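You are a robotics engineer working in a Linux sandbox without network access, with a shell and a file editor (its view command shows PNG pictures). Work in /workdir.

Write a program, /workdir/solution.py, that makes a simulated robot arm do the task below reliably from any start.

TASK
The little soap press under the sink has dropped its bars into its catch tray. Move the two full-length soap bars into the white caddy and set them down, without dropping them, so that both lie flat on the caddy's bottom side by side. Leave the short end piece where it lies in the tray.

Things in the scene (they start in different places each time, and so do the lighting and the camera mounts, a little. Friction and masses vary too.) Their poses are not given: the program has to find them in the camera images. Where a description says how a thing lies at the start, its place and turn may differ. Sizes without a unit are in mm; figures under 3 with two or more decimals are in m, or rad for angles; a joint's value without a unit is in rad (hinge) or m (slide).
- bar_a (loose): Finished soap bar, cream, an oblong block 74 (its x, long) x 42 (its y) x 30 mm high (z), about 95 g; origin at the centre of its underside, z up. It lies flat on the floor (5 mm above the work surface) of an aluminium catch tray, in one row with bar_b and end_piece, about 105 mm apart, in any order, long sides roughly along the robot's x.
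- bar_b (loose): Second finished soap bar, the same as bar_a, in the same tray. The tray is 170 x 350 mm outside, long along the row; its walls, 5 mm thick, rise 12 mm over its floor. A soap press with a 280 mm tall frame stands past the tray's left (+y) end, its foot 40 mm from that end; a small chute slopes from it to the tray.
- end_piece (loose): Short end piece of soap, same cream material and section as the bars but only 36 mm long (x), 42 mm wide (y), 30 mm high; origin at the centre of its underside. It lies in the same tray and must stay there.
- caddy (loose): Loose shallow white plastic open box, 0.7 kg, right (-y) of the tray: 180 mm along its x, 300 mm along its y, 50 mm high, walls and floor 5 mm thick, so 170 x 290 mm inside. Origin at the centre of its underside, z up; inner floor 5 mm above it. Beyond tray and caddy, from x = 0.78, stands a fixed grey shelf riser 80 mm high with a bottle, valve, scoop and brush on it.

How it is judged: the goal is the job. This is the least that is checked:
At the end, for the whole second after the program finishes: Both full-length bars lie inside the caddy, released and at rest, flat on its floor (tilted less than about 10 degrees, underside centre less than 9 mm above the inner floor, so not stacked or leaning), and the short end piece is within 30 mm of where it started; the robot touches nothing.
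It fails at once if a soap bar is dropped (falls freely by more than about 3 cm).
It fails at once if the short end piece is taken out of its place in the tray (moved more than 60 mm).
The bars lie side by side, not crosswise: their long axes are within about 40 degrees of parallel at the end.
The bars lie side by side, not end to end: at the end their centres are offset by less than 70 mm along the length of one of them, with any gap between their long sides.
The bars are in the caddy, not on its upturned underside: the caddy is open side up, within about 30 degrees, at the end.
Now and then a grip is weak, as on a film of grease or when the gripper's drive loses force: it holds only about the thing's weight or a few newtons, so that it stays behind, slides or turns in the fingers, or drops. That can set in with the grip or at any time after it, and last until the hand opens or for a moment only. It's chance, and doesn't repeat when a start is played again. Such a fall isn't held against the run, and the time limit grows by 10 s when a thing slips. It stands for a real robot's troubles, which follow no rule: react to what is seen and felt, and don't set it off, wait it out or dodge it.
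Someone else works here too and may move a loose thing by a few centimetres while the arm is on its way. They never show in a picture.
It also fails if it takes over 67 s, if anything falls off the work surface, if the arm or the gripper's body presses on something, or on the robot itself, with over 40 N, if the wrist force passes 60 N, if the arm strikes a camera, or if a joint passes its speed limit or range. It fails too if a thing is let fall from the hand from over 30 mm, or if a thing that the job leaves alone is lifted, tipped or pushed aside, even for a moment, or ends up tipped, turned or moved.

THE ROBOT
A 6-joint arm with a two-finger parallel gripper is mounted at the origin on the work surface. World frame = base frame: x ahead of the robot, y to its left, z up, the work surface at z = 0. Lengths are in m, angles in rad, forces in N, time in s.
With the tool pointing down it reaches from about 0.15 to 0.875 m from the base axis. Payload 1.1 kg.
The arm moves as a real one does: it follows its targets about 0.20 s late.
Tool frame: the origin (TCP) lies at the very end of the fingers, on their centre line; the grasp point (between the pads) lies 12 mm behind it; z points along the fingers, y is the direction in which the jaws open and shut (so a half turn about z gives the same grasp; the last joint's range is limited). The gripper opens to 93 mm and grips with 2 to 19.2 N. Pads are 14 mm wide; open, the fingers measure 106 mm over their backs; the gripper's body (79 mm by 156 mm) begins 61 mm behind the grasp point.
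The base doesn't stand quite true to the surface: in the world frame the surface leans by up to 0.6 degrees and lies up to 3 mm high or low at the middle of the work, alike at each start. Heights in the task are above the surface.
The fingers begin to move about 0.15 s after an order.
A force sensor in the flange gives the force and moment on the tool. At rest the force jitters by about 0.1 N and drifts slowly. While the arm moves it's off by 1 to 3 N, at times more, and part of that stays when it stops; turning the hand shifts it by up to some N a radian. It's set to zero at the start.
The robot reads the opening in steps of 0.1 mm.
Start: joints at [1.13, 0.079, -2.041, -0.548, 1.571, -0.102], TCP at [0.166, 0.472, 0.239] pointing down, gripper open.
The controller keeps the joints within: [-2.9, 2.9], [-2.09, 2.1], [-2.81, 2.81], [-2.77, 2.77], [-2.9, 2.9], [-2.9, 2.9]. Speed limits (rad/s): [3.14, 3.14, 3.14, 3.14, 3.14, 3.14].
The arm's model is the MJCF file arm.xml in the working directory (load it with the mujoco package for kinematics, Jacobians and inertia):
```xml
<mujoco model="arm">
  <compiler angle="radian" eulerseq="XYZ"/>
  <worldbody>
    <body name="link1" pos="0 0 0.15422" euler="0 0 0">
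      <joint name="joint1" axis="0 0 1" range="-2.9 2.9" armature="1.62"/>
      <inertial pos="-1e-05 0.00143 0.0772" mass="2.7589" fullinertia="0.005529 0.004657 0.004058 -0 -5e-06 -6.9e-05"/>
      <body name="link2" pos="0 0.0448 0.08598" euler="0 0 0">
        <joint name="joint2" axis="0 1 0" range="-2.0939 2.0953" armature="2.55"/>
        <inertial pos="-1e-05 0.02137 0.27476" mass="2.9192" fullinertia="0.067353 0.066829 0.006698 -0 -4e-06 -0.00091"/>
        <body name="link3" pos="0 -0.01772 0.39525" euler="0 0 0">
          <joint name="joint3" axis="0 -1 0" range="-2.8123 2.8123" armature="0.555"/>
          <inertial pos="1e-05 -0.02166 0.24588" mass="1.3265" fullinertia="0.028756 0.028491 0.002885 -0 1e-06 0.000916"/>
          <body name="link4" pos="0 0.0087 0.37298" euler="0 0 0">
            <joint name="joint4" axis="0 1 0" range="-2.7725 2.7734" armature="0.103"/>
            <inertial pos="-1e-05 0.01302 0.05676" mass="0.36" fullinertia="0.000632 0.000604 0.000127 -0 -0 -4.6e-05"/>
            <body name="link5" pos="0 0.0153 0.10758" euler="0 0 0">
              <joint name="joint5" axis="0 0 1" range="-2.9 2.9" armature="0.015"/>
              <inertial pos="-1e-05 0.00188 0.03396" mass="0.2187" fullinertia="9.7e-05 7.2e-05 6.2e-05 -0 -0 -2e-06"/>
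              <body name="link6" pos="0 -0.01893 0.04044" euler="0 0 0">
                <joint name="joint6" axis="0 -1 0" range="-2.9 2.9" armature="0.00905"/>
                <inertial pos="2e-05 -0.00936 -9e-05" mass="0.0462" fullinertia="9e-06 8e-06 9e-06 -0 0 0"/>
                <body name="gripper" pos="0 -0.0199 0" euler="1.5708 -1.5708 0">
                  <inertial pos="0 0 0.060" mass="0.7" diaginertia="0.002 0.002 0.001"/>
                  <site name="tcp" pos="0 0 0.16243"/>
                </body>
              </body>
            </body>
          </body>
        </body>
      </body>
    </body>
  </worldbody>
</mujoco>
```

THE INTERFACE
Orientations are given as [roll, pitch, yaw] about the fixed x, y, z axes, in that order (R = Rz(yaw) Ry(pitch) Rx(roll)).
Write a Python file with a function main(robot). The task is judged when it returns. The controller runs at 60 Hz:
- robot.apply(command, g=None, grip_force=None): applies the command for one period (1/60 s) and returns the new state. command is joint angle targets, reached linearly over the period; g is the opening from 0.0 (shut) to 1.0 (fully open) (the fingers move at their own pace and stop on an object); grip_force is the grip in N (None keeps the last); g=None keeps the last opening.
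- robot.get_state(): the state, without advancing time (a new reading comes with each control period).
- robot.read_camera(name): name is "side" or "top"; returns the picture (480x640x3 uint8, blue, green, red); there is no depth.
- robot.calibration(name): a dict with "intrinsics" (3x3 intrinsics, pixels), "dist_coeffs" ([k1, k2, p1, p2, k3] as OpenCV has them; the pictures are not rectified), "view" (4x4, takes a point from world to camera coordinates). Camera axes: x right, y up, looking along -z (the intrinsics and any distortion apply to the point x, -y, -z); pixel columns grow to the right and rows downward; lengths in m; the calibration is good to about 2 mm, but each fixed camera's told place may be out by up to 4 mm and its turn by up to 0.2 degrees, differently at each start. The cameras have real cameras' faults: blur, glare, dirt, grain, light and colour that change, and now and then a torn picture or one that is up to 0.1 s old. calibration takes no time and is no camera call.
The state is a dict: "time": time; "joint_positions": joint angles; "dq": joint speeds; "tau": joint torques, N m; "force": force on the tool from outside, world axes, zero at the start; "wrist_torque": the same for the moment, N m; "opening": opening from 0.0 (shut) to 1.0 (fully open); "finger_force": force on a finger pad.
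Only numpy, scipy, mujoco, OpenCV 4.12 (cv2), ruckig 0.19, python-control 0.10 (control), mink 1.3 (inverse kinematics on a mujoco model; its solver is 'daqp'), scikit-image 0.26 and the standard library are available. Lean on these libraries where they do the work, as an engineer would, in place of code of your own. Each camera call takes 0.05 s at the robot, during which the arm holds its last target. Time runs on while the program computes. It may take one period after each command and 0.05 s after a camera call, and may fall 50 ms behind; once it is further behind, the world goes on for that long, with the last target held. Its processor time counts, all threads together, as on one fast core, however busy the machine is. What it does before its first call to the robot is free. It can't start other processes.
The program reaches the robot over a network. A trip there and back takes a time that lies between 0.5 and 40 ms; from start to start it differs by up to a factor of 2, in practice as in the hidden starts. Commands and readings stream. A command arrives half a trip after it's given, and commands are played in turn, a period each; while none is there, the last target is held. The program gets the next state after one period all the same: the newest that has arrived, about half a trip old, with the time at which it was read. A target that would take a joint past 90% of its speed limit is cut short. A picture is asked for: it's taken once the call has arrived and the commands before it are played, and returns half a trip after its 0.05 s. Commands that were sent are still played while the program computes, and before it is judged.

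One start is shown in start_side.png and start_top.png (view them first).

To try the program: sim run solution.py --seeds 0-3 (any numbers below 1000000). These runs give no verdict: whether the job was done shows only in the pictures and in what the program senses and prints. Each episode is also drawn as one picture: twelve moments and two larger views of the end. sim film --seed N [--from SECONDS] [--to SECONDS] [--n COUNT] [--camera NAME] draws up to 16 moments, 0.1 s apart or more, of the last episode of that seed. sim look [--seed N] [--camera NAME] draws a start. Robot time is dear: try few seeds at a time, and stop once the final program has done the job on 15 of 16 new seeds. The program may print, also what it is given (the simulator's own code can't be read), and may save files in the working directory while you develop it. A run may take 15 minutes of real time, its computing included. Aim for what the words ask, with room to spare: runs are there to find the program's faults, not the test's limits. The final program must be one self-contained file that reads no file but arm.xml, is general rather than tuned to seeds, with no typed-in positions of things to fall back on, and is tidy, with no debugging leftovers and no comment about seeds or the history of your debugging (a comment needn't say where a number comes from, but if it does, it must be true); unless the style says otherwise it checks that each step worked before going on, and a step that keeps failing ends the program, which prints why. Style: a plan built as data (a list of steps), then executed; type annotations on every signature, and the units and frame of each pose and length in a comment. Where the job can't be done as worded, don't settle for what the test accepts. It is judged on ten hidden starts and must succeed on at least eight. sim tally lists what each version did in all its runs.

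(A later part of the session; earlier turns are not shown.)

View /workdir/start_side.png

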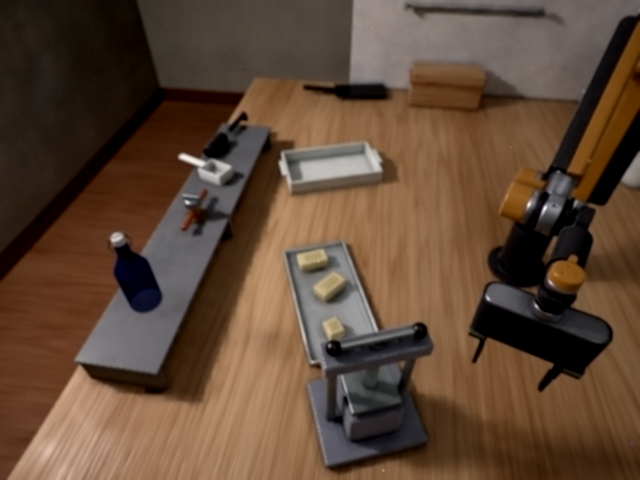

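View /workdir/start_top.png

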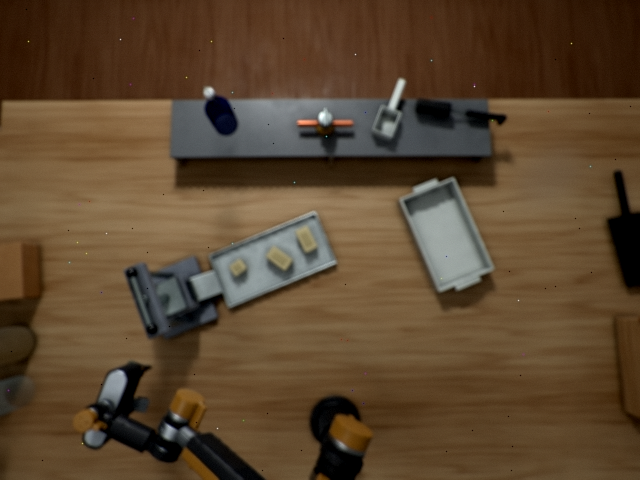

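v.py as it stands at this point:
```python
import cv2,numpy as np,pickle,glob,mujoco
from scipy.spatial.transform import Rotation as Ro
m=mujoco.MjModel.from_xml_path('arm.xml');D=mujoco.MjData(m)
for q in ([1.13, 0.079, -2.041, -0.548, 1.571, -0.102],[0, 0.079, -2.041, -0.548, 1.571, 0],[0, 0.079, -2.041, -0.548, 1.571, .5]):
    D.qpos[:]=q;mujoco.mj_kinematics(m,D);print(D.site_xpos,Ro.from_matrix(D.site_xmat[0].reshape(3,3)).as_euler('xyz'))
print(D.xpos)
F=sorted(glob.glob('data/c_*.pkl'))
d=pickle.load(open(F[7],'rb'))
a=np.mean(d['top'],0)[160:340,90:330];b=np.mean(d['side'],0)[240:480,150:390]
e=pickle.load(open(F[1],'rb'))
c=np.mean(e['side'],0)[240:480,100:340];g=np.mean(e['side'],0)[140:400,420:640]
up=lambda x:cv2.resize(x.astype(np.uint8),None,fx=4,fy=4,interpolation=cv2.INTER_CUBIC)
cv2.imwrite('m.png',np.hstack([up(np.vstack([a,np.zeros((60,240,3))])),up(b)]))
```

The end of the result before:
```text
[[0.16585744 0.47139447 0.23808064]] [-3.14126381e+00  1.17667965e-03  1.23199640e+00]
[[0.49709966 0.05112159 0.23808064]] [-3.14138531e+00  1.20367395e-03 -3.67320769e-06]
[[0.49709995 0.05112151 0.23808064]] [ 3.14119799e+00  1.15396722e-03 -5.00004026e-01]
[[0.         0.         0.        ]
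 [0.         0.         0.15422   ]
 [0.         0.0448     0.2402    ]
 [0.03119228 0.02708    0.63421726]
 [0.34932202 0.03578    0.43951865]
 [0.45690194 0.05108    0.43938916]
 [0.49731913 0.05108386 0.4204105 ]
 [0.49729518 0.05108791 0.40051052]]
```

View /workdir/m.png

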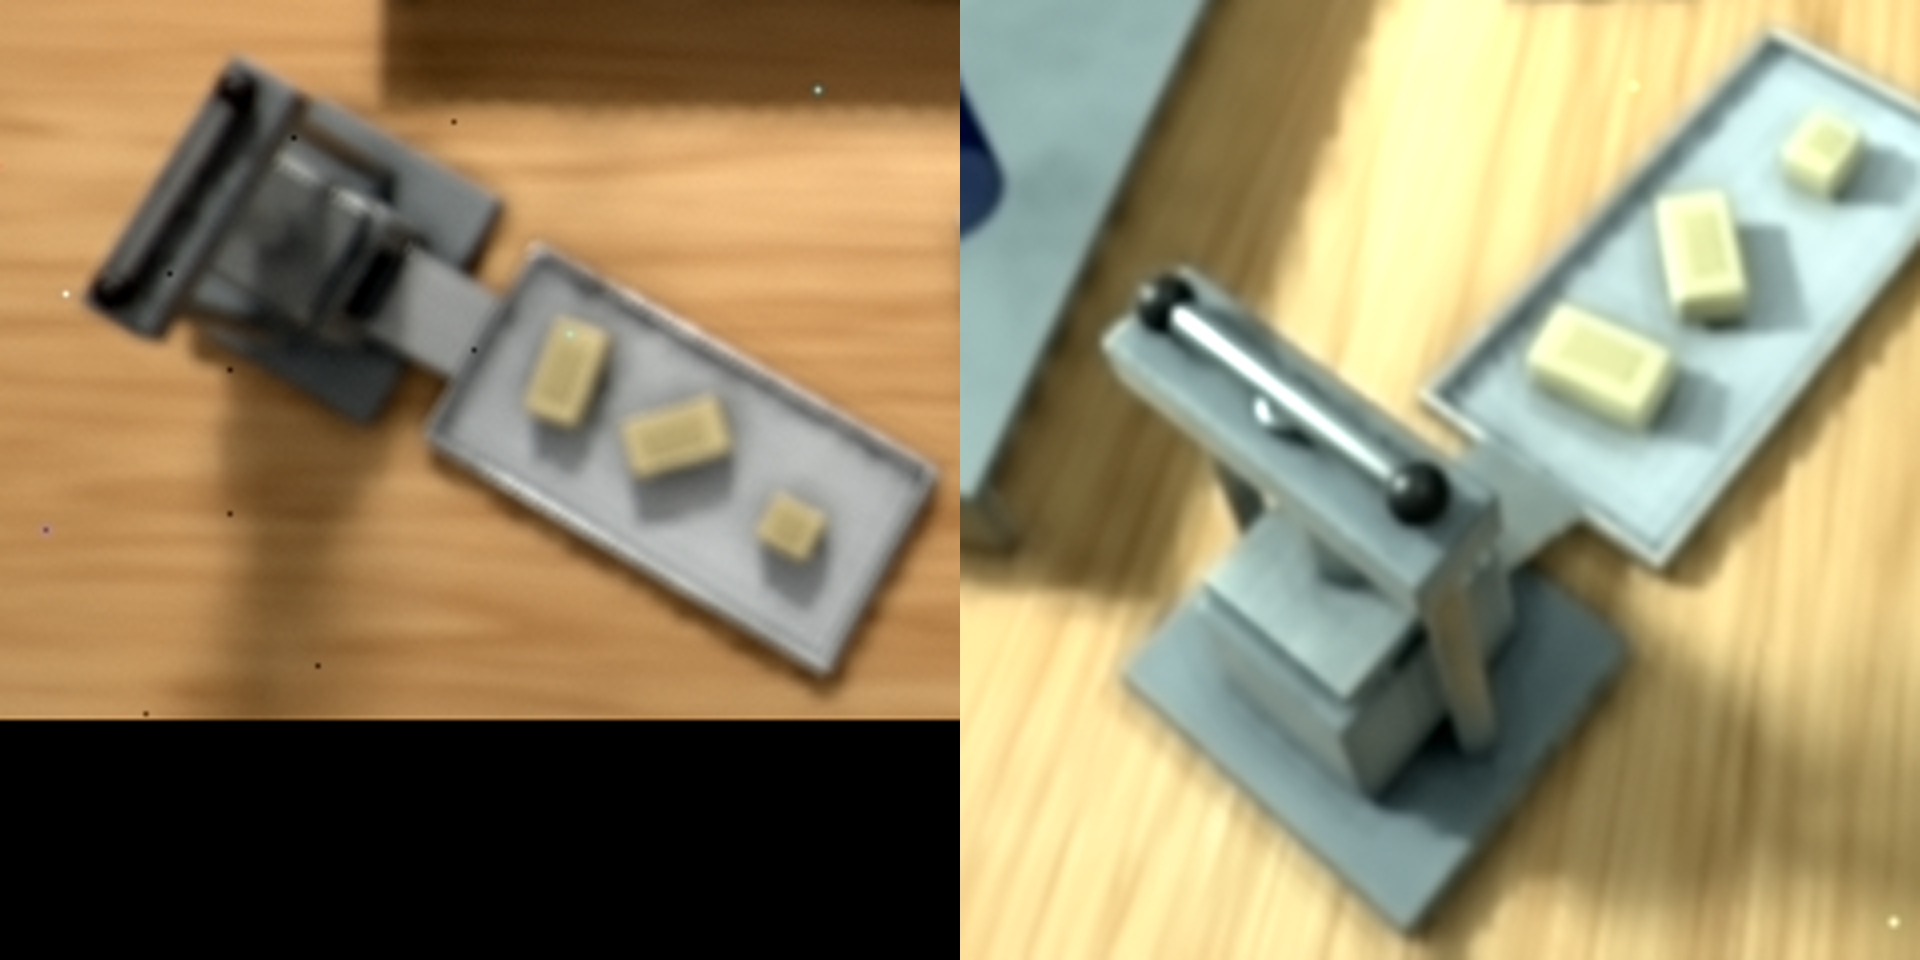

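```bash
cd /workdir; cat > part1.py <<'E'
"""Move the two full-length soap bars from the press's catch tray into the caddy.

Units and frames: lengths in m, angles in rad, forces in N, times in s. Every pose is in the
world (robot base) frame unless its comment names another frame.

The tray, the caddy and the soap are found by fitting the outlines of boxes of the known sizes
to both cameras' pictures. From that a plan is built as a list of steps. Each step checks its own
result; when one fails, the arm backs off, looks again and a new plan is built.
"""
from __future__ import annotations

import itertools
from collections import Counter
from dataclasses import dataclass, replace
from typing import Any, Callable, Optional, Sequence

import cv2
import mink
import mujoco
import numpy as np
import ruckig

Array = np.ndarray
Size = tuple[float, float, float]  # m: length, width, height along a box's own x, y, z

# ---- The things (m)
BAR: Size = (0.074, 0.042, 0.030)
END_PIECE: Size = (0.042, 0.036, 0.030)
TRAY: Size = (0.350, 0.170, 0.017)   # its own +x points to the press
CADDY: Size = (0.300, 0.180, 0.050)
WALL = 0.005                         # thickness of the walls and floors of tray and caddy
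PRESS_OFFSET = 0.315                 # from the tray's centre to the press's, along the tray's x
PRESS_PARTS = (((0.075, 0.210, 0.085), 0.235),   # crossbeam and handle: size, height of underside
               ((0.130, 0.180, 0.160), 0.0))     # mould and posts

# ---- The hand (m, tool frame)
FULL_OPENING = 0.093
FINGER_THICKNESS = 0.0065
FINGER_WIDTH = 0.014
BODY: Size = (0.079, 0.156, 0.075)
BODY_START = 0.073                   # from the TCP back to the gripper's body
LINK_RADIUS = 0.055                  # generous, for working out what the arm hides

# ---- Vision
CAMERAS = ("top", "side")
MAP_ORIGIN = np.array([0.05, -0.95])  # m, world x, y of cell (0, 0) of the maps on the plane z = 0
MAP_SHAPE = (340, 680)                # cells along world x, y
MAP_CELL = 0.0025                     # m
EDGE_SOFTNESS = 0.15                  # step in log colour ratio that counts as a clear edge
BLANK_PENALTY = 0.15                  # cost of an outline point that is in view but shows no edge
MIN_EVIDENCE = 0.08                   # least outline score at which a thing counts as seen


class StepFailed(Exception):
    """A step did not have its intended result."""


# --------------------------------------------------------------------------- geometry

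def rotation(yaw: float) -> Array:
    """The 2x2 matrix of a turn by yaw (rad) about z."""
    return np.array([[np.cos(yaw), -np.sin(yaw)], [np.sin(yaw), np.cos(yaw)]])


def wrap_half_turn(angle: float) -> float:
    """The angle (rad) in [-pi/2, pi/2) that differs from the given one by whole half turns."""
    return (angle + np.pi / 2) % np.pi - np.pi / 2


def grid(*axes: Sequence[float]) -> Array:
    """Every combination of the axes' values, one per row."""
    return np.stack(np.meshgrid(*axes, indexing="ij"), axis=-1).reshape(-1, len(axes))


def span(half_range: float, step: float) -> Array:
    """Values a step apart from -half_range to half_range, zero included."""
    count = round(half_range / step)
    return np.arange(-count, count + 1) * step


@dataclass(frozen=True, eq=False)
class Box:
    """An upright box."""
    size: Size
    xy: Array          # m, world: centre
    yaw: float         # rad, world: direction of its length
    base: float = 0.0  # m, world: height of its underside

    @property
    def pose(self) -> Array:
        """World x, y (m) and yaw (rad)."""
        return np.array([*self.xy, self.yaw])

    def at(self, pose: Array) -> Box:
        """The same box at world x, y (m) and yaw (rad)."""
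        return replace(self, xy=pose[:2].copy(), yaw=float(pose[2]))

    def to_world(self, points: Array) -> Array:
        """Points (m, x, y) from the box's frame to the world."""
        return np.asarray(points) @ rotation(self.yaw).T + self.xy

    def to_local(self, points: Array) -> Array:
        """Points (m, x, y) from the world to the box's frame."""
        return (np.asarray(points) - self.xy) @ rotation(self.yaw)

    def distance(self, points: Array) -> Array:
        """Distance (m) of world x, y points from the footprint, negative inside it."""
        beyond = np.abs(self.to_local(points)) - np.array(self.size[:2]) / 2
        return np.linalg.norm(np.maximum(beyond, 0), axis=-1) + np.minimum(beyond.max(axis=-1), 0)

    def corners(self, grow: float = 0.0) -> Array:
        """The 8 corners (m, world), the lower four first, with the sides moved out by grow (m)."""
        flat = self.to_world(grid((-1, 1), (-1, 1)) * (np.array(self.size[:2]) / 2 + grow))
        return np.vstack([np.c_[flat, np.full(4, z)] for z in (self.base, self.base + self.size[2])])

    def __str__(self) -> str:
        return f"({self.xy[0] * 1e3:.0f}, {self.xy[1] * 1e3:.0f}) mm at {np.degrees(self.yaw):.0f} deg"


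def press_parts(tray: Box) -> list[Box]:
    """Boxes around the tall parts of the press, which stands in line with the tray."""
    return [Box(size, tray.to_world([PRESS_OFFSET, 0.0]), tray.yaw, base) for size, base in PRESS_PARTS]


# --------------------------------------------------------------------------- vision

class Camera:
    """A fixed camera whose pictures are resampled onto a map of the plane z = 0."""

    def __init__(self, calibration: dict[str, Array]) -> None:
        view = np.asarray(calibration["view"])
        self.centre = np.linalg.inv(view)[:3, 3]  # m, world
        self.bias = np.zeros(2)                   # m, world x, y: where it sees things less where they are
        coarse = np.array(MAP_SHAPE) // 4
        cells = grid(*(np.arange(n) * 4 + 1.5 for n in coarse))
        world = np.c_[MAP_ORIGIN + cells * MAP_CELL, np.zeros(len(cells))]
        seen = (world @ view[:3, :3].T + view[:3, 3]) * (1, -1, -1)
        pixels, _ = cv2.projectPoints(seen, np.zeros(3), np.zeros(3), np.asarray(calibration["intrinsics"]),
                                      np.asarray(calibration["dist_coeffs"]))
        self.pixels = cv2.resize(pixels.reshape(*coarse, 2).astype(np.float32), MAP_SHAPE[::-1])
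        self.in_frame = np.all((self.pixels > 1) & (self.pixels < (638, 478)), axis=-1).astype(np.float32)

    def cells(self, xy: Array, z: Array) -> Array:
        """Map positions (column, row) at which world points (m) appear."""
        scale = (self.centre[2] / (self.centre[2] - z))[..., None]
        on_plane = self.centre[:2] + (xy + self.bias - self.centre[:2]) * scale
        return ((on_plane - MAP_ORIGIN) / MAP_CELL)[..., ::-1].astype(np.float32)

    def silhouettes(self, solids: Sequence[Array]) -> Array:
        """A mask of the map cells covered by convex solids, each given by its corners (m, world)."""
        mask = np.zeros(MAP_SHAPE, np.uint8)
        for corners in solids:
            hull = cv2.convexHull(self.cells(corners[:, :2], corners[:, 2]))
            cv2.fillConvexPoly(mask, hull.round().astype(np.int32), 1)
        return mask > 0

    def colours(self, frames: Sequence[Array]) -> Array:
        """Maps of log(red / blue) and log(green / red); the median over frames drops a bad one."""
        ratios = []
        for frame in frames:
            flat = cv2.remap(cv2.medianBlur(frame, 3), self.pixels, None, cv2.INTER_LINEAR)
            blue, green, red = (cv2.log(plane.astype(np.float32) + 10) for plane in cv2.split(flat))
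            pair = np.stack([red - blue, green - red])
            ratios.append(pair - np.median(pair[:, ::8, ::8], axis=(1, 2), keepdims=True))
        first, second, third = ratios
        median = np.maximum(np.minimum(first, second), np.minimum(np.maximum(first, second), third))
        return np.stack([cv2.GaussianBlur(plane, (0, 0), 0.8) for plane in median])


@dataclass(frozen=True, eq=False)
class Cue:
    """One camera's map in which the thing sought is higher than its surroundings."""
    camera: Camera
    layers: Array  # per cell: the value, and 1 if the cell is in clear view, else 0


@dataclass(frozen=True, eq=False)
class View:
    """One camera's look at the scene."""
    camera: Camera
    colours: Array
    hidden: Array  # mask of the map cells behind the arm

    def cue(self, value: Array, excluded: Array) -> Cue:
        clear = self.camera.in_frame * ~(self.hidden | excluded)
        return Cue(self.camera, cv2.merge([value, clear]))

    def container_cue(self, occluders: Sequence[Box]) -> Cue:
        """Tray and caddy are less warm in colour than the wooden surface."""
        return self.cue(-self.colours[0], self.camera.silhouettes([box.corners() for box in occluders]))

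    def soap_cue(self, tray: Box, caddy: Box) -> Cue:
        """Soap is warmer than the tray and the caddy, and greener than the wood around them."""
        silhouettes = self.camera.silhouettes
        inside = silhouettes([box.corners(-0.007)[4:] for box in (tray, caddy)])
        rims = silhouettes([box.corners(0.009) for box in (tray, caddy)]) & ~inside
        warmth, greenness = self.colours
        floor = np.median(warmth[inside])
        value = np.where(inside, warmth - floor, 1.5 * greenness)
        return self.cue(value, rims | silhouettes([box.corners() for box in press_parts(tray)]))


def outline_points(size: Size, per_side: int) -> tuple[Array, Array]:
    """Points (m, box frame) on a box's four sides, and their outward normals."""
    along = np.linspace(-0.8, 0.8, 2 * per_side)
    across = np.linspace(-0.7, 0.7, per_side)
    if size in (TRAY, CADDY):  # the chute and the handles cover the middle of the ends
        across = np.sign(across) * (0.55 + 0.4 * np.abs(across))
    on_sides, on_ends = grid(along, (-1, 1)), grid((-1, 1), across)
    points = np.vstack([on_sides, on_ends]) * np.array(size[:2]) / 2
    return points, np.vstack([on_sides * (0, 1), on_ends * (1, 0)])


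def outline_score(cues: Sequence[Cue], box: Box, poses: Array, reach: float,
                  per_side: int = 6) -> tuple[Array, Array]:
    """Per pose (world x, y, yaw): the evidence for the box's outline, and the share of it in view.

    The cue is compared at reach (m) inside and outside the outline. A side that faces the
    camera shows its lower edge in the outline, any other side its upper edge.
    """
    points, normals = (p @ np.array([1, 1j]) for p in outline_points(box.size, per_side))
    turn = np.exp(1j * poses[:, 2:])
    points, normals = poses[:, :1] + 1j * poses[:, 1:2] + turn * points, turn * normals
    evidence, in_view = np.zeros(len(poses)), np.zeros(len(poses))
    for cue in cues:
        facing = ((complex(*cue.camera.centre[:2]) - points) * normals.conj()).real > 0
        z = np.where(facing, box.base, box.base + box.size[2])
        inner, outer = (cv2.remap(cue.layers, cue.camera.cells(p[..., None].view(float), z), None, cv2.INTER_LINEAR)
                        for p in (points - reach * normals, points + reach * normals))
        step, clear = inner[..., 0] - outer[..., 0], inner[..., 1] * outer[..., 1]
        evidence += (clear * (step / np.hypot(step, EDGE_SOFTNESS) - BLANK_PENALTY)).mean(axis=1)
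        in_view += clear.mean(axis=1)
    return evidence / len(cues), in_view / len(cues)


def coarse_score(cues: Sequence[Cue], box: Box, poses: Array, reach: float) -> Array:
    """Evidence for many poses (world x, y, yaw) from few outline points; reach in m."""
    chunks = np.array_split(poses, len(poses) // 2000 + 1)
    return np.concatenate([outline_score(cues, box, chunk, reach, 2)[0] for chunk in chunks])


def refine(cues: Sequence[Cue], box: Box, step: float) -> tuple[Box, float]:
    """The best fit near a box's pose, and its evidence; step (m) is the first search step."""
    while True:
        turn = step / (box.size[0] / 2)
        poses = box.pose + grid(span(2 * step, step), span(2 * step, step), span(2 * turn, turn))
        evidence, _ = outline_score(cues, box, poses, max(1.5 * step, 0.005))
        box = box.at(poses[evidence.argmax()])
        if step < 0.0007:
            return box, float(evidence.max())
        step /= 2.2


def find_containers(views: Sequence[View]) -> tuple[Box, Box]:
    """Search the whole work area for the tray and, to its right, the caddy."""
    cues = [view.container_cue([]) for view in views]
    xs, ys = np.arange(0.24, 0.76, 0.02), np.arange(-0.66, 0.56, 0.02)  # m, world
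    best = []
    for size, yaws in ((TRAY, np.arange(35, 150, 10)), (CADDY, np.arange(0, 180, 10))):
        poses = grid(ys, xs, np.radians(yaws))[:, (1, 0, 2)]
        evidence = coarse_score(cues, Box(size, np.zeros(2), 0.0), poses, 0.018).reshape(len(ys), -1)
        best.append((evidence.max(axis=1), poses.reshape(len(ys), -1, 3)[np.arange(len(ys)), evidence.argmax(axis=1)]))
    (tray_scores, tray_poses), (caddy_scores, caddy_poses) = best
    apart = ys[:, None] - ys[None, :] > CADDY[1]
    i, j = np.unravel_index(np.where(apart, tray_scores[:, None] + caddy_scores, -np.inf).argmax(), apart.shape)
    tray, _ = refine(cues, Box(TRAY, tray_poses[i, :2], tray_poses[i, 2]), 0.008)
    cues = [view.container_cue(press_parts(tray)) for view in views]
    tray, tray_evidence = refine(cues, tray, 0.003)
    caddy, caddy_evidence = refine(cues, Box(CADDY, caddy_poses[j, :2], caddy_poses[j, 2]), 0.008)
    if min(tray_evidence, caddy_evidence) < 1.5 * MIN_EVIDENCE:
        raise StepFailed("the tray and the caddy are not both to be seen")
    return tray, caddy


def find_piece(cues: Sequence[Cue], like: Box, places: Array, others: Sequence[Box]) -> tuple[Box, float]:
    """The best fit of a soap piece, at any yaw, over places (m, world x, y) the others leave free."""
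    for other in others:
        places = places[other.distance(places) > 0.012]
    yaws = np.radians(np.arange(0, 180, 15))
    poses = np.c_[np.repeat(places, len(yaws), axis=0), np.tile(yaws, len(places))]
    leaders = poses[np.argsort(-coarse_score(cues, like, poses, 0.007))[:200]]
    evidence, _ = outline_score(cues, like, leaders, 0.006)
    return refine(cues, like.at(leaders[evidence.argmax()]), 0.003)


def find_soap(cues: Sequence[Cue], tray: Box) -> list[Box]:
    """Search the tray for the two bars and the end piece, in that order."""
    places = tray.to_world(grid(span(TRAY[0] / 2 - 0.025, 0.006), span(TRAY[1] / 2 - 0.025, 0.006)))
    pieces: list[Box] = []
    for size in (BAR, BAR, END_PIECE):
        piece, evidence = find_piece(cues, Box(size, tray.xy, 0.0, WALL), places, pieces)
        if evidence < MIN_EVIDENCE:
            raise StepFailed("the three pieces of soap are not all to be seen")
        pieces.append(piece)
    return pieces
E
cat > off.py <<'E'
import pickle,glob,time,sys
from part1 import *
cv2.setNumThreads(1)
def draw(im,cal,b,col):
    V=cal['view'];p=(b.corners()@V[:3,:3].T+V[:3,3])*[1,-1,-1]
    u=(cv2.projectPoints(p,np.zeros(3),np.zeros(3),cal['intrinsics'],cal['dist_coeffs'])[0][:,0]+.5)*2-.5
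    for i,j in[(4,5),(5,7),(7,6),(6,4),(0,4),(1,5),(2,6),(3,7)]: cv2.line(im,tuple((u[i]*16).astype(int)),tuple((u[j]*16).astype(int)),col,1,cv2.LINE_AA,4)
out=[]
for k,f in enumerate(sorted(glob.glob('data/c_*.pkl'))):
    d=pickle.load(open(f,'rb'));t=[time.time()]
    cams={n:Camera(d['cal'][n]) for n in CAMERAS};t.append(time.time())
    views=[View(cams[n],cams[n].colours(d[n]),np.zeros(MAP_SHAPE,bool)) for n in CAMERAS];t.append(time.time())
    tray,caddy=find_containers(views);t.append(time.time())
    cues=[v.soap_cue(tray,caddy) for v in views]
    P=find_soap(cues,tray);t.append(time.time())
    print(k,np.diff(t).round(2))
    cc=[v.container_cue(press_parts(tray)) for v in views]
    for b,c in [(tray,cc),(caddy,cc)]+[(p,cues) for p in P]:
        r=[refine([x],b,.003) for x in c]
        o=Box(END_PIECE if b.size==BAR else BAR,b.xy,b.yaw,WALL)
        print('   ',b,'ev %.2f'%refine(c,b,.001)[1],[round(x[1],2) for x in r],'side-top',((r[1][0].pose-r[0][0].pose)*[1e3,1e3,57]).round(1),'alt %.2f'%refine(c,o,.006)[1] if c is cues else '', (tray.to_local(b.xy)*1e3).round())
    row=[]
    for n in CAMERAS:
        im=cv2.resize(d[n][0],None,fx=2,fy=2,interpolation=cv2.INTER_CUBIC)
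        for b in [tray,caddy]+P+press_parts(tray): draw(im,d['cal'][n],b,(0,0,255) if b.size!=END_PIECE else (255,0,0))
        row.append(im[200:860,160:1120] if n=='top' else im[240:900,240:880])
    out.append(np.hstack(row))
cv2.imwrite('m.png',np.vstack([out[i] for i in (5,9,11)]))
E
OMP_NUM_THREADS=1 python off.py
```

View /workdir/m.png

```text
0 [0.06 0.07 0.24 0.16]
    (617, 292) mm at 115 deg ev 0.65 [0.79, 0.55] side-top [ 5.3 -6.6  0. ]  [0. 0.]
    (613, -185) mm at 126 deg ev 0.73 [0.77, 0.74] side-top [ 0.7 -9.1 -0.3]  [-430.  206.]
    (620, 286) mm at -3 deg ev 0.64 [0.67, 0.63] side-top [-3.9  2.3 -9.7] alt 0.49 [-6. -1.]
    (584, 375) mm at 168 deg ev 0.49 [0.67, 0.31] side-top [-1.1 -0.6  3.9] alt 0.41 [89. -6.]
    (651, 199) mm at 171 deg ev 0.59 [0.64, 0.63] side-top [ -6.    5.  -45.4] alt 0.35 [-98.   8.]
1 [0.03 0.05 0.23 0.15]
    (587, 259) mm at 75 deg ev 0.75 [0.8, 0.7] side-top [ 0.   3.6 -1.7]  [0. 0.]
    (582, -233) mm at 37 deg ev 0.72 [0.8, 0.64] side-top [2.3 2.1 0.2]  [-475. -124.]
    (589, 244) mm at 168 deg ev 0.66 [0.7, 0.63] side-top [2.7 0.6 0. ] alt 0.51 [-14.  -6.]
    (583, 350) mm at 84 deg ev 0.67 [0.69, 0.65] side-top [0.  1.2 2.1] alt 0.51 [87. 27.]
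    (564, 158) mm at 79 deg ev 0.65 [0.69, 0.61] side-top [ 1.5 -0.6  5. ] alt 0.38 [-103.   -4.]
2 [0.02 0.05 0.25 0.14]
    (545, 175) mm at 74 deg ev 0.63 [0.67, 0.63] side-top [-7.4 -3.  -0.4]  [0. 0.]
    (574, -311) mm at 103 deg ev 0.67 [0.74, 0.65] side-top [-3.  -7.4  0.5]  [-460. -159.]
    (524, 96) mm at 35 deg ev 0.43 [0.47, 0.49] side-top [-10.6   3.    4.6] alt 0.37 [-81.  -1.]
    (554, 185) mm at 3 deg ev 0.41 [0.39, 0.45] side-top [ -2.4   2.3 -11.3] alt 0.33 [12. -7.]
    (580, 269) mm at 55 deg ev 0.48 [0.61, 0.47] side-top [-10.5  -2.9  14.3] alt 0.27 [100.  -9.]
3 [0.02 0.04 0.23 0.15]
    (526, 359) mm at 86 deg ev 0.70 [0.79, 0.65] side-top [  2.6 -11.6   1.8]  [0. 0.]
    (526, -275) mm at 103 deg ev 0.60 [0.74, 0.53] side-top [  2.1 -12.1  -0.3]  [-633.  -46.]
    (544, 457) mm at 133 deg ev 0.67 [0.69, 0.68] side-top [ 2.4 -7.6  1. ] alt 0.55 [ 99. -11.]
    (525, 251) mm at -3 deg ev 0.51 [0.67, 0.44] side-top [  4.6 -11.7  -5.6] alt 0.45 [-108.   -7.]
    (528, 353) mm at 85 deg ev 0.61 [0.67, 0.62] side-top [ 3.6 -8.1  1.7] alt 0.29 [-6. -3.]
4 [0.02 0.04 0.23 0.16]
    (536, 330) mm at 90 deg ev 0.69 [0.77, 0.64] side-top [4.6 2.3 0.2]  [0. 0.]
    (585, -310) mm at 157 deg ev 0.77 [0.8, 0.75] side-top [ 5.5 -1.5  0. ]  [-641.  -50.]
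    (522, 424) mm at 132 deg ev 0.62 [0.64, 0.65] side-top [-2.3  7.4 15.5] alt 0.52 [94. 14.]
    (519, 246) mm at 170 deg ev 0.63 [0.66, 0.62] side-top [-3.  10.1  4.1] alt 0.50 [-85.  16.]
    (542, 333) mm at 78 deg ev 0.61 [0.59, 0.69] side-top [-6.6  9.  -7.2] alt 0.29 [ 2. -6.]
5 [0.02 0.05 0.24 0.15]
    (516, 213) mm at 100 deg ev 0.50 [0.75, 0.31] side-top [3.1 8.7 0.5]  [0. 0.]
    (503, -319) mm at 154 deg ev 0.37 [0.66, 0.31] side-top [  1.6 -13.4  -0.6]  [-523.  102.]
    (500, 187) mm at 166 deg ev 0.48 [0.7, 0.35] side-top [-6.7 -5.9 -1.1] alt 0.41 [-23.  20.]
    (518, 96) mm at -2 deg ev 0.47 [0.7, 0.34] side-top [-2.6 -8.1  1. ] alt 0.40 [-116.   17.]
    (496, 314) mm at 109 deg ev 0.32 [0.64, 0.01] side-top [-6.1 -1.4 10.9] alt 0.15 [102.   2.]
6 [0.02 0.04 0.24 0.16]
    (524, 183) mm at 83 deg ev 0.67 [0.79, 0.56] side-top [0.7 0.  0.8]  [0. 0.]
    (554, -206) mm at 158 deg ev 0.69 [0.77, 0.65] side-top [ 4.6 -6.6  0. ]  [-382.  -77.]
    (537, 164) mm at -2 deg ev 0.59 [0.68, 0.51] side-top [ 2.4  3.3 -1.1] alt 0.45 [-17. -15.]
    (546, 278) mm at 27 deg ev 0.45 [0.68, 0.23] side-top [ 1.4 -3.7 -5.6] alt 0.41 [ 97. -11.]
    (526, 76) mm at 71 deg ev 0.60 [0.68, 0.53] side-top [ 2.7  0.7 -1.3] alt 0.35 [-106.  -15.]
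7 [0.02 0.04 0.21 0.15]
    (432, 235) mm at 62 deg ev 0.75 [0.79, 0.7] side-top [ 1.4 -0.6 -0.2]  [0. 0.]
    (599, -148) mm at 115 deg ev 0.70 [0.78, 0.65] side-top [ 4.6 -6.  -0.6]  [-259. -328.]
    (491, 320) mm at 163 deg ev 0.64 [0.68, 0.61] side-top [3.9 1.5 0. ] alt 0.50 [103. -12.]
    (444, 237) mm at 111 deg ev 0.64 [0.68, 0.6] side-top [3.  0.6 3.7] alt 0.51 [ 7. -9.]
    (380, 149) mm at 65 deg ev 0.62 [0.69, 0.56] side-top [3.9 0.  6.1] alt 0.35 [-101.    5.]
8 [0.02 0.04 0.22 0.13]
    (418, 225) mm at 98 deg ev 0.65 [0.79, 0.54] side-top [-6.  -4.2 -0.2]  [0. 0.]
    (468, -275) mm at 101 deg ev 0.63 [0.79, 0.58] side-top [ -1.4 -15.3  -0.5]  [-503.   23.]
    (422, 202) mm at 3 deg ev 0.63 [0.71, 0.59] side-top [-2.1 -6.  -1.1] alt 0.51 [-23.  -0.]
    (413, 290) mm at 3 deg ev 0.65 [0.71, 0.62] side-top [-0.6 -6.   0. ] alt 0.52 [65. -4.]
    (445, 120) mm at 92 deg ev 0.62 [0.7, 0.58] side-top [-0.6 -8.4  9.8] alt 0.35 [-109.  -11.]
9 [0.02 0.04 0.23 0.16]
    (458, 116) mm at 74 deg ev 0.56 [0.62, 0.55] side-top [-6.1  3.5  0.4]  [0. 0.]
    (547, -234) mm at 4 deg ev 0.61 [0.66, 0.61] side-top [-2.3  6.3  0.9]  [-312. -182.]
    (463, 112) mm at 110 deg ev 0.32 [0.26, 0.41] side-top [ 0.   6.  -3.1] alt 0.35 [-3. -6.]
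    (433, 28) mm at -3 deg ev 0.31 [0.2, 0.44] side-top [ 0.  -1.6  8.3] alt 0.30 [-91.  -0.]
    (467, 222) mm at 77 deg ev 0.18 [0.35, 0.03] side-top [ -8.  -10.    7.1] alt 0.09 [105.  20.]
10 [0.03 0.05 0.25 0.16]
    (481, 144) mm at 60 deg ev 0.73 [0.79, 0.68] side-top [-3.   2.   0.2]  [0. 0.]
    (454, -238) mm at 153 deg ev 0.73 [0.78, 0.69] side-top [ 3.3 -0.6  0.3]  [-345. -167.]
    (489, 141) mm at 162 deg ev 0.65 [0.69, 0.62] side-top [0.6 4.6 1.1] alt 0.49 [ 1. -9.]
    (527, 232) mm at 5 deg ev 0.66 [0.69, 0.64] side-top [0.  3.9 2.1] alt 0.52 [99.  4.]
    (429, 49) mm at 77 deg ev 0.64 [0.69, 0.6] side-top [0.  3.7 0. ] alt 0.39 [-108.   -3.]
11 [0.02 0.04 0.24 0.16]
    (525, 400) mm at 77 deg ev 0.22 [0.33, 0.15] side-top [-4.5  6.3  2.2]  [0. 0.]
    (478, 165) mm at 82 deg ev 0.42 [0.52, 0.38] side-top [ 7.6  2.4 -0.5]  [-240.   -8.]
    (461, 370) mm at 53 deg ev 0.31 [0.19, 0.46] side-top [  6.    5.4 -10.2] alt 0.38 [-44.  55.]
    (575, 325) mm at 12 deg ev 0.21 [0.37, 0.13] side-top [12.7 -0.3 16.8] alt 0.30 [-62. -65.]
    (505, 466) mm at 65 deg ev 0.09 [-0.03, 0.29] side-top [  9.5   1.6 -22.4] alt 0.04 [59. 35.]
```

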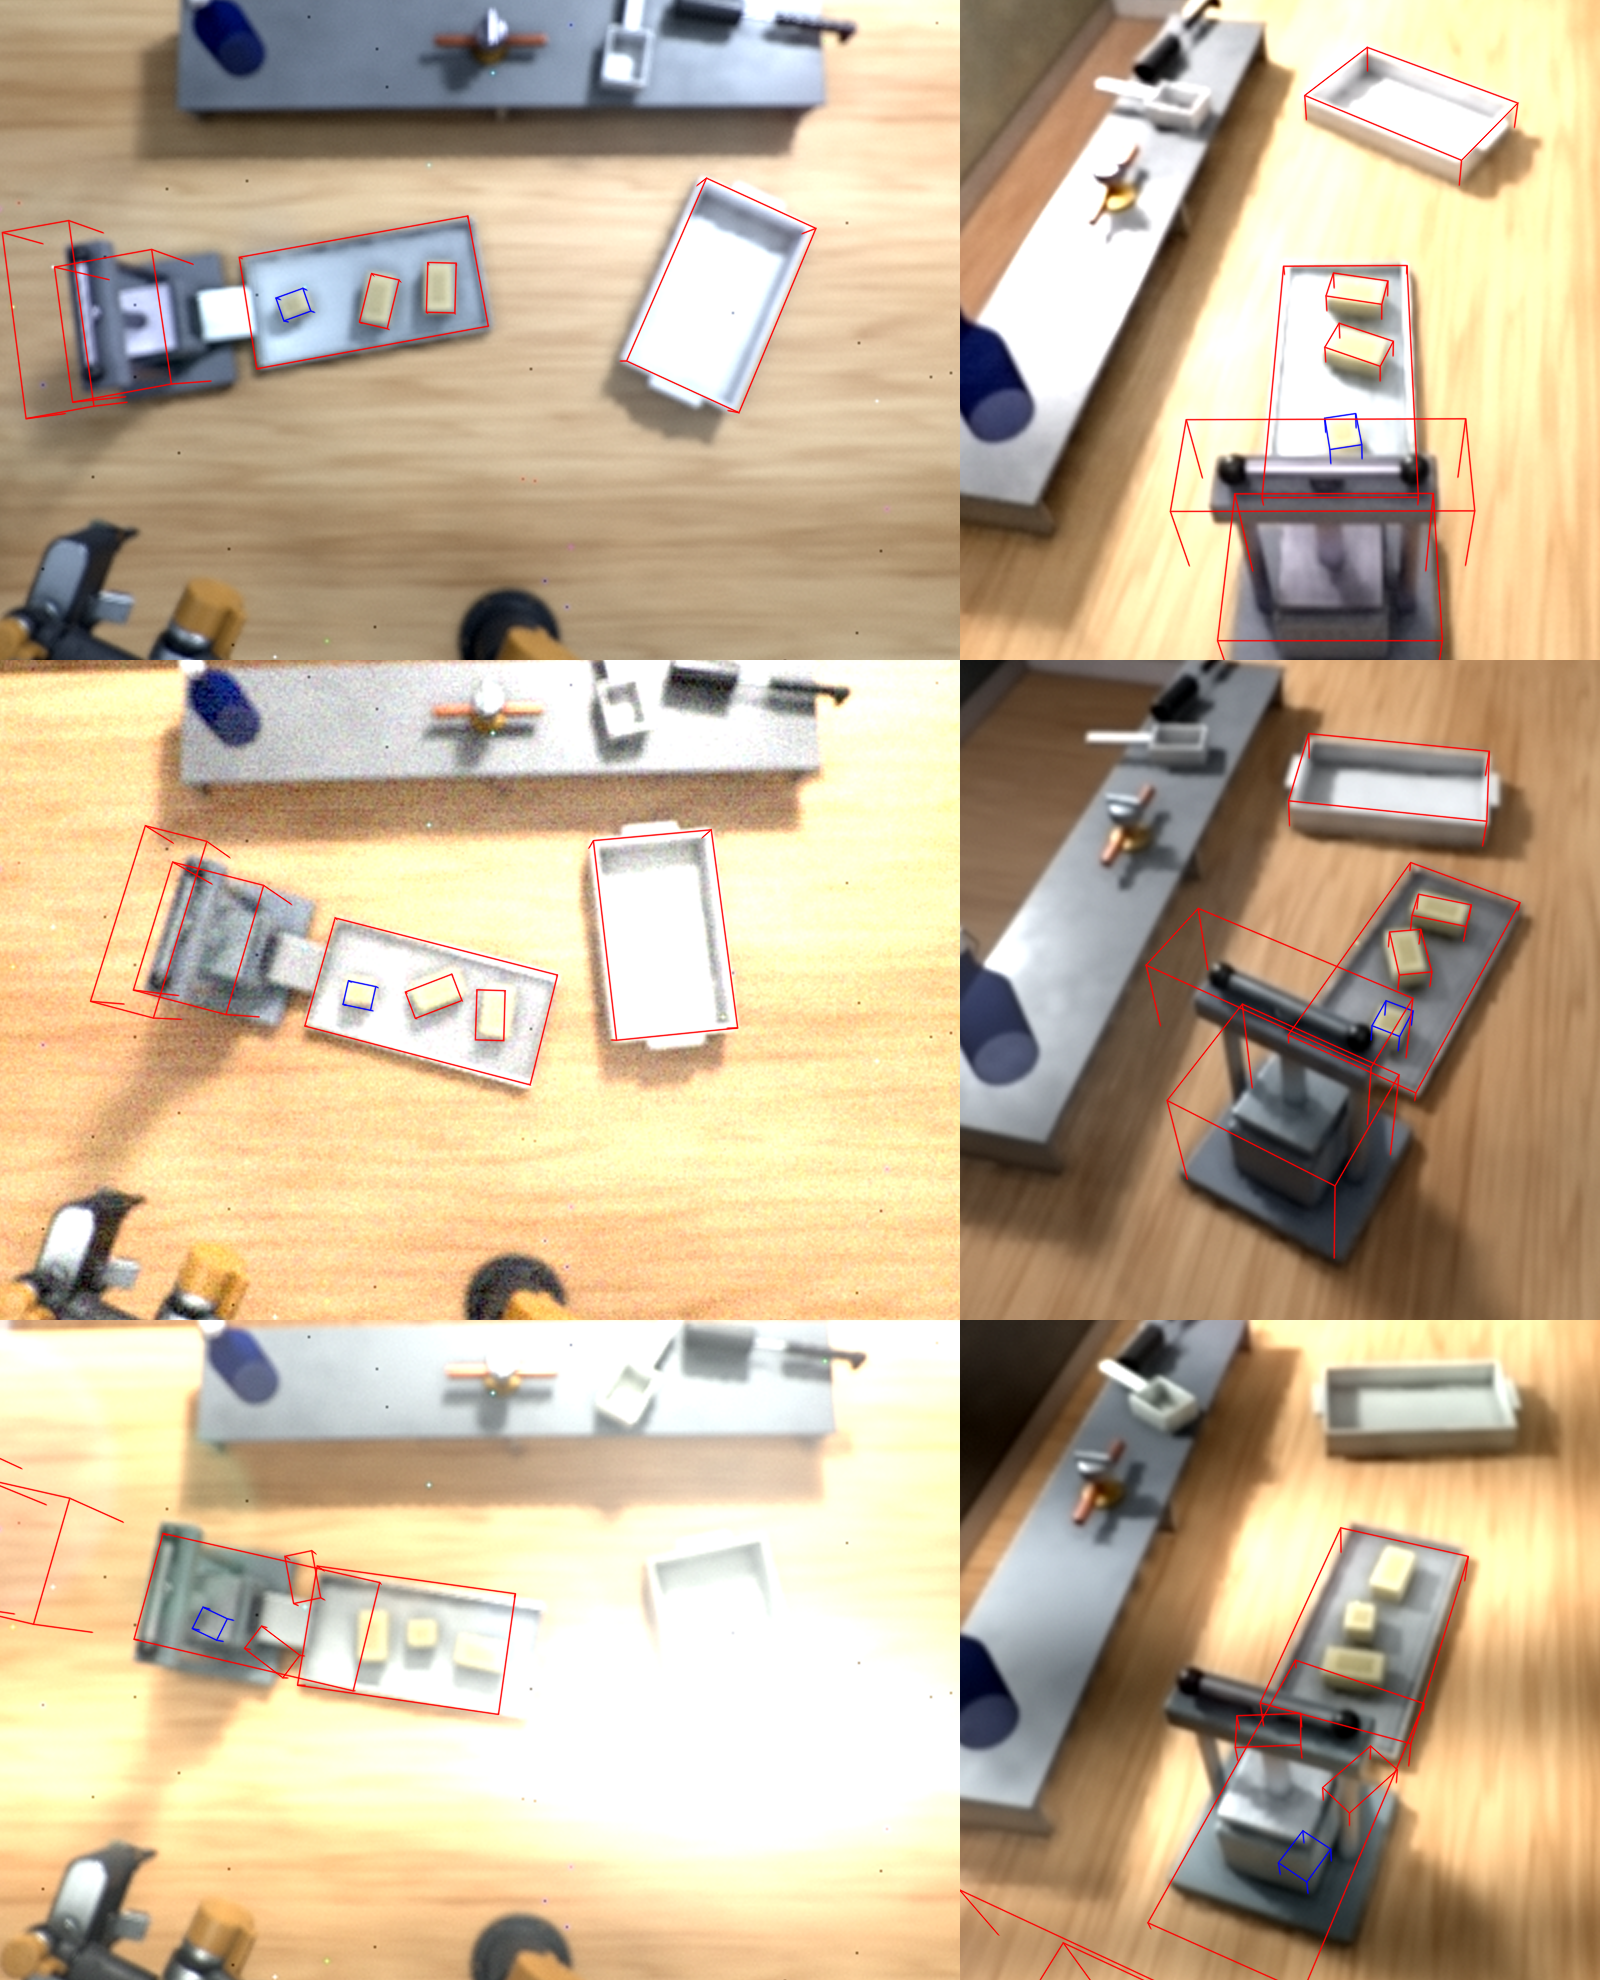

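```bash
cd /workdir; python - <<'E'
s=open('part1.py').read()
s=s.replace('''PRESS_PARTS = (((0.075, 0.210, 0.085), 0.235),   # crossbeam and handle: size, height of underside
               ((0.130, 0.180, 0.160), 0.0))     # mould and posts''','''PRESS_PARTS = (((0.060, 0.185, 0.065), 0.210),   # crossbeam and handle: size, height of underside
               ((0.110, 0.170, 0.140), 0.0))     # mould and posts''')
s=s.replace('''            blue, green, red = (cv2.log(plane.astype(np.float32) + 10) for plane in cv2.split(flat))
''','''            damping = DAMP * float(np.median(flat[::8, ::8, 1])) + 5  # keeps shadows from dominating
            blue, green, red = (cv2.log(plane.astype(np.float32) + damping) for plane in cv2.split(flat))
''').replace("pair = np.stack([red - blue, green - red])","pair = np.stack([red - blue, green - red]) * (1 + DAMP)")
s=s.replace('# ---- Vision\n','# ---- Vision\nDAMP = 0.5\n')
a=s.index('def find_containers');b=s.index('def find_piece')
s=s[:a]+'''def container_candidates(cues: Sequence[Cue], size: Size, yaws: Array) -> list[tuple[Box, float]]:
    """The best few distinct fits of a container in the work area, over the yaws (rad)."""
    poses = grid(np.arange(0.24, 0.76, 0.02), np.arange(-0.66, 0.56, 0.02), yaws)
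    like = Box(size, np.zeros(2), 0.0)
    evidence = coarse_score(cues, like, poses, 0.018)
    fits = []
    for _ in range(4):
        pose = poses[evidence.argmax()]
        fits.append(refine(cues, like.at(pose), 0.008))
        evidence[np.linalg.norm(poses[:, :2] - pose[:2], axis=1) < 0.12] = -np.inf
    return fits


def find_containers(views: Sequence[View]) -> tuple[Box, Box]:
    """Search the whole work area for the tray and, to its right, the caddy."""
    cues = [view.container_cue([]) for view in views]
    trays = container_candidates(cues, TRAY, np.radians(np.arange(35, 150, 10)))
    caddies = container_candidates(cues, CADDY, np.radians(np.arange(0, 180, 10)))
    pairs = [(tray_evidence + caddy_evidence, tray, caddy)
             for (tray, tray_evidence), (caddy, caddy_evidence) in itertools.product(trays, caddies)
             if caddy.xy[1] < tray.xy[1] and tray.distance(caddy.xy) > CADDY[1] / 2
             and min(tray_evidence, caddy_evidence) > MIN_EVIDENCE]
    if not pairs:
        raise StepFailed("the tray and the caddy are not both to be seen")
    _, tray, caddy = max(pairs, key=lambda pair: pair[0])
    return refine([view.container_cue(press_parts(tray)) for view in views], tray, 0.003)[0], caddy


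'''+s[b:]
a=s.index('def find_soap')
s=s[:a]+'''def find_soap(cues: Sequence[Cue], tray: Box) -> list[Box]:
    """Search the tray for the two bars and the end piece, in that order."""
    places = tray.to_world(grid(span(TRAY[0] / 2 - 0.025, 0.006), span(TRAY[1] / 2 - 0.025, 0.006)))
    bar, end_piece = (Box(size, tray.xy, 0.0, WALL) for size in (BAR, END_PIECE))
    fits = []  # per piece: its best fit as a bar and its best fit as the end piece
    for _ in range(3):
        found = max((find_piece(cues, like, places) for like in (bar, end_piece)), key=lambda fit: fit[1])[0]
        near = np.linalg.norm(places - found.xy, axis=1) < 0.03
        fits.append([find_piece(cues, like, places[near]) for like in (bar, end_piece)])
        places = places[~near & (fits[-1][0][0].distance(places) > 0.012)]
    fits.sort(key=lambda fit: fit[1][1] - fit[0][1])
    chosen = [fits[0][0], fits[1][0], fits[2][1]]
    if min(evidence for _, evidence in chosen) < MIN_EVIDENCE:
        raise StepFailed("the three pieces of soap are not all to be seen")
    return [piece for piece, _ in chosen]
'''
s=s.replace('''places: Array, others: Sequence[Box]) -> tuple[Box, float]:
    """The best fit of a soap piece, at any yaw, over places (m, world x, y) the others leave free."""
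    for other in others:
        places = places[other.distance(places) > 0.012]
''','''places: Array) -> tuple[Box, float]:
    """The best fit of a soap piece, at any yaw, over places (m, world x, y), and its evidence."""
''')
open('part1.py','w').write(s)
E
cat > ex.py <<'E'
import pickle,glob,time,sys
import part1
from part1 import *
cv2.setNumThreads(1)
D=[pickle.load(open(f,'rb')) for f in sorted(glob.glob('data/c_*.pkl'))]
for damp in (0.05,.5,1.5,5):
  part1.DAMP=damp;R=[];E=[]
  for d in D:
    cams={n:Camera(d['cal'][n]) for n in CAMERAS}
    views=[View(cams[n],cams[n].colours(d[n]),np.zeros(MAP_SHAPE,bool)) for n in CAMERAS]
    tray,caddy=find_containers(views)
    cues=[v.soap_cue(tray,caddy) for v in views]
    P=find_soap(cues,tray)
    cc=[v.container_cue(press_parts(tray)) for v in views]
    r=[refine([x],tray,.003) for x in cc];dt=(r[1][0].pose-r[0][0].pose)
    for b in P[:2]:
        r=[refine([x],b,.003) for x in cues];R.append((r[1][0].pose-r[0][0].pose-dt*[1,1,0])*[1e3,1e3,57]);E.append([r[0][1],r[1][1]])
  print(damp,np.sqrt(np.mean(np.square(R),0)).round(1),np.abs(R).max(0).round(1),np.mean(E,0),np.min(E,0))
E
OMP_NUM_THREADS=1 python ex.py
```

```text
Traceback (most recent call last):
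  File "/workdir/ex.py", line 11, in <module>
    tray,caddy=find_containers(views)
               ~~~~~~~~~~~~~~~^^^^^^^
  File "/workdir/part1.py", line 279, in find_containers
    raise StepFailed("the tray and the caddy are not both to be seen")
part1.StepFailed: the tray and the caddy are not both to be seen
```

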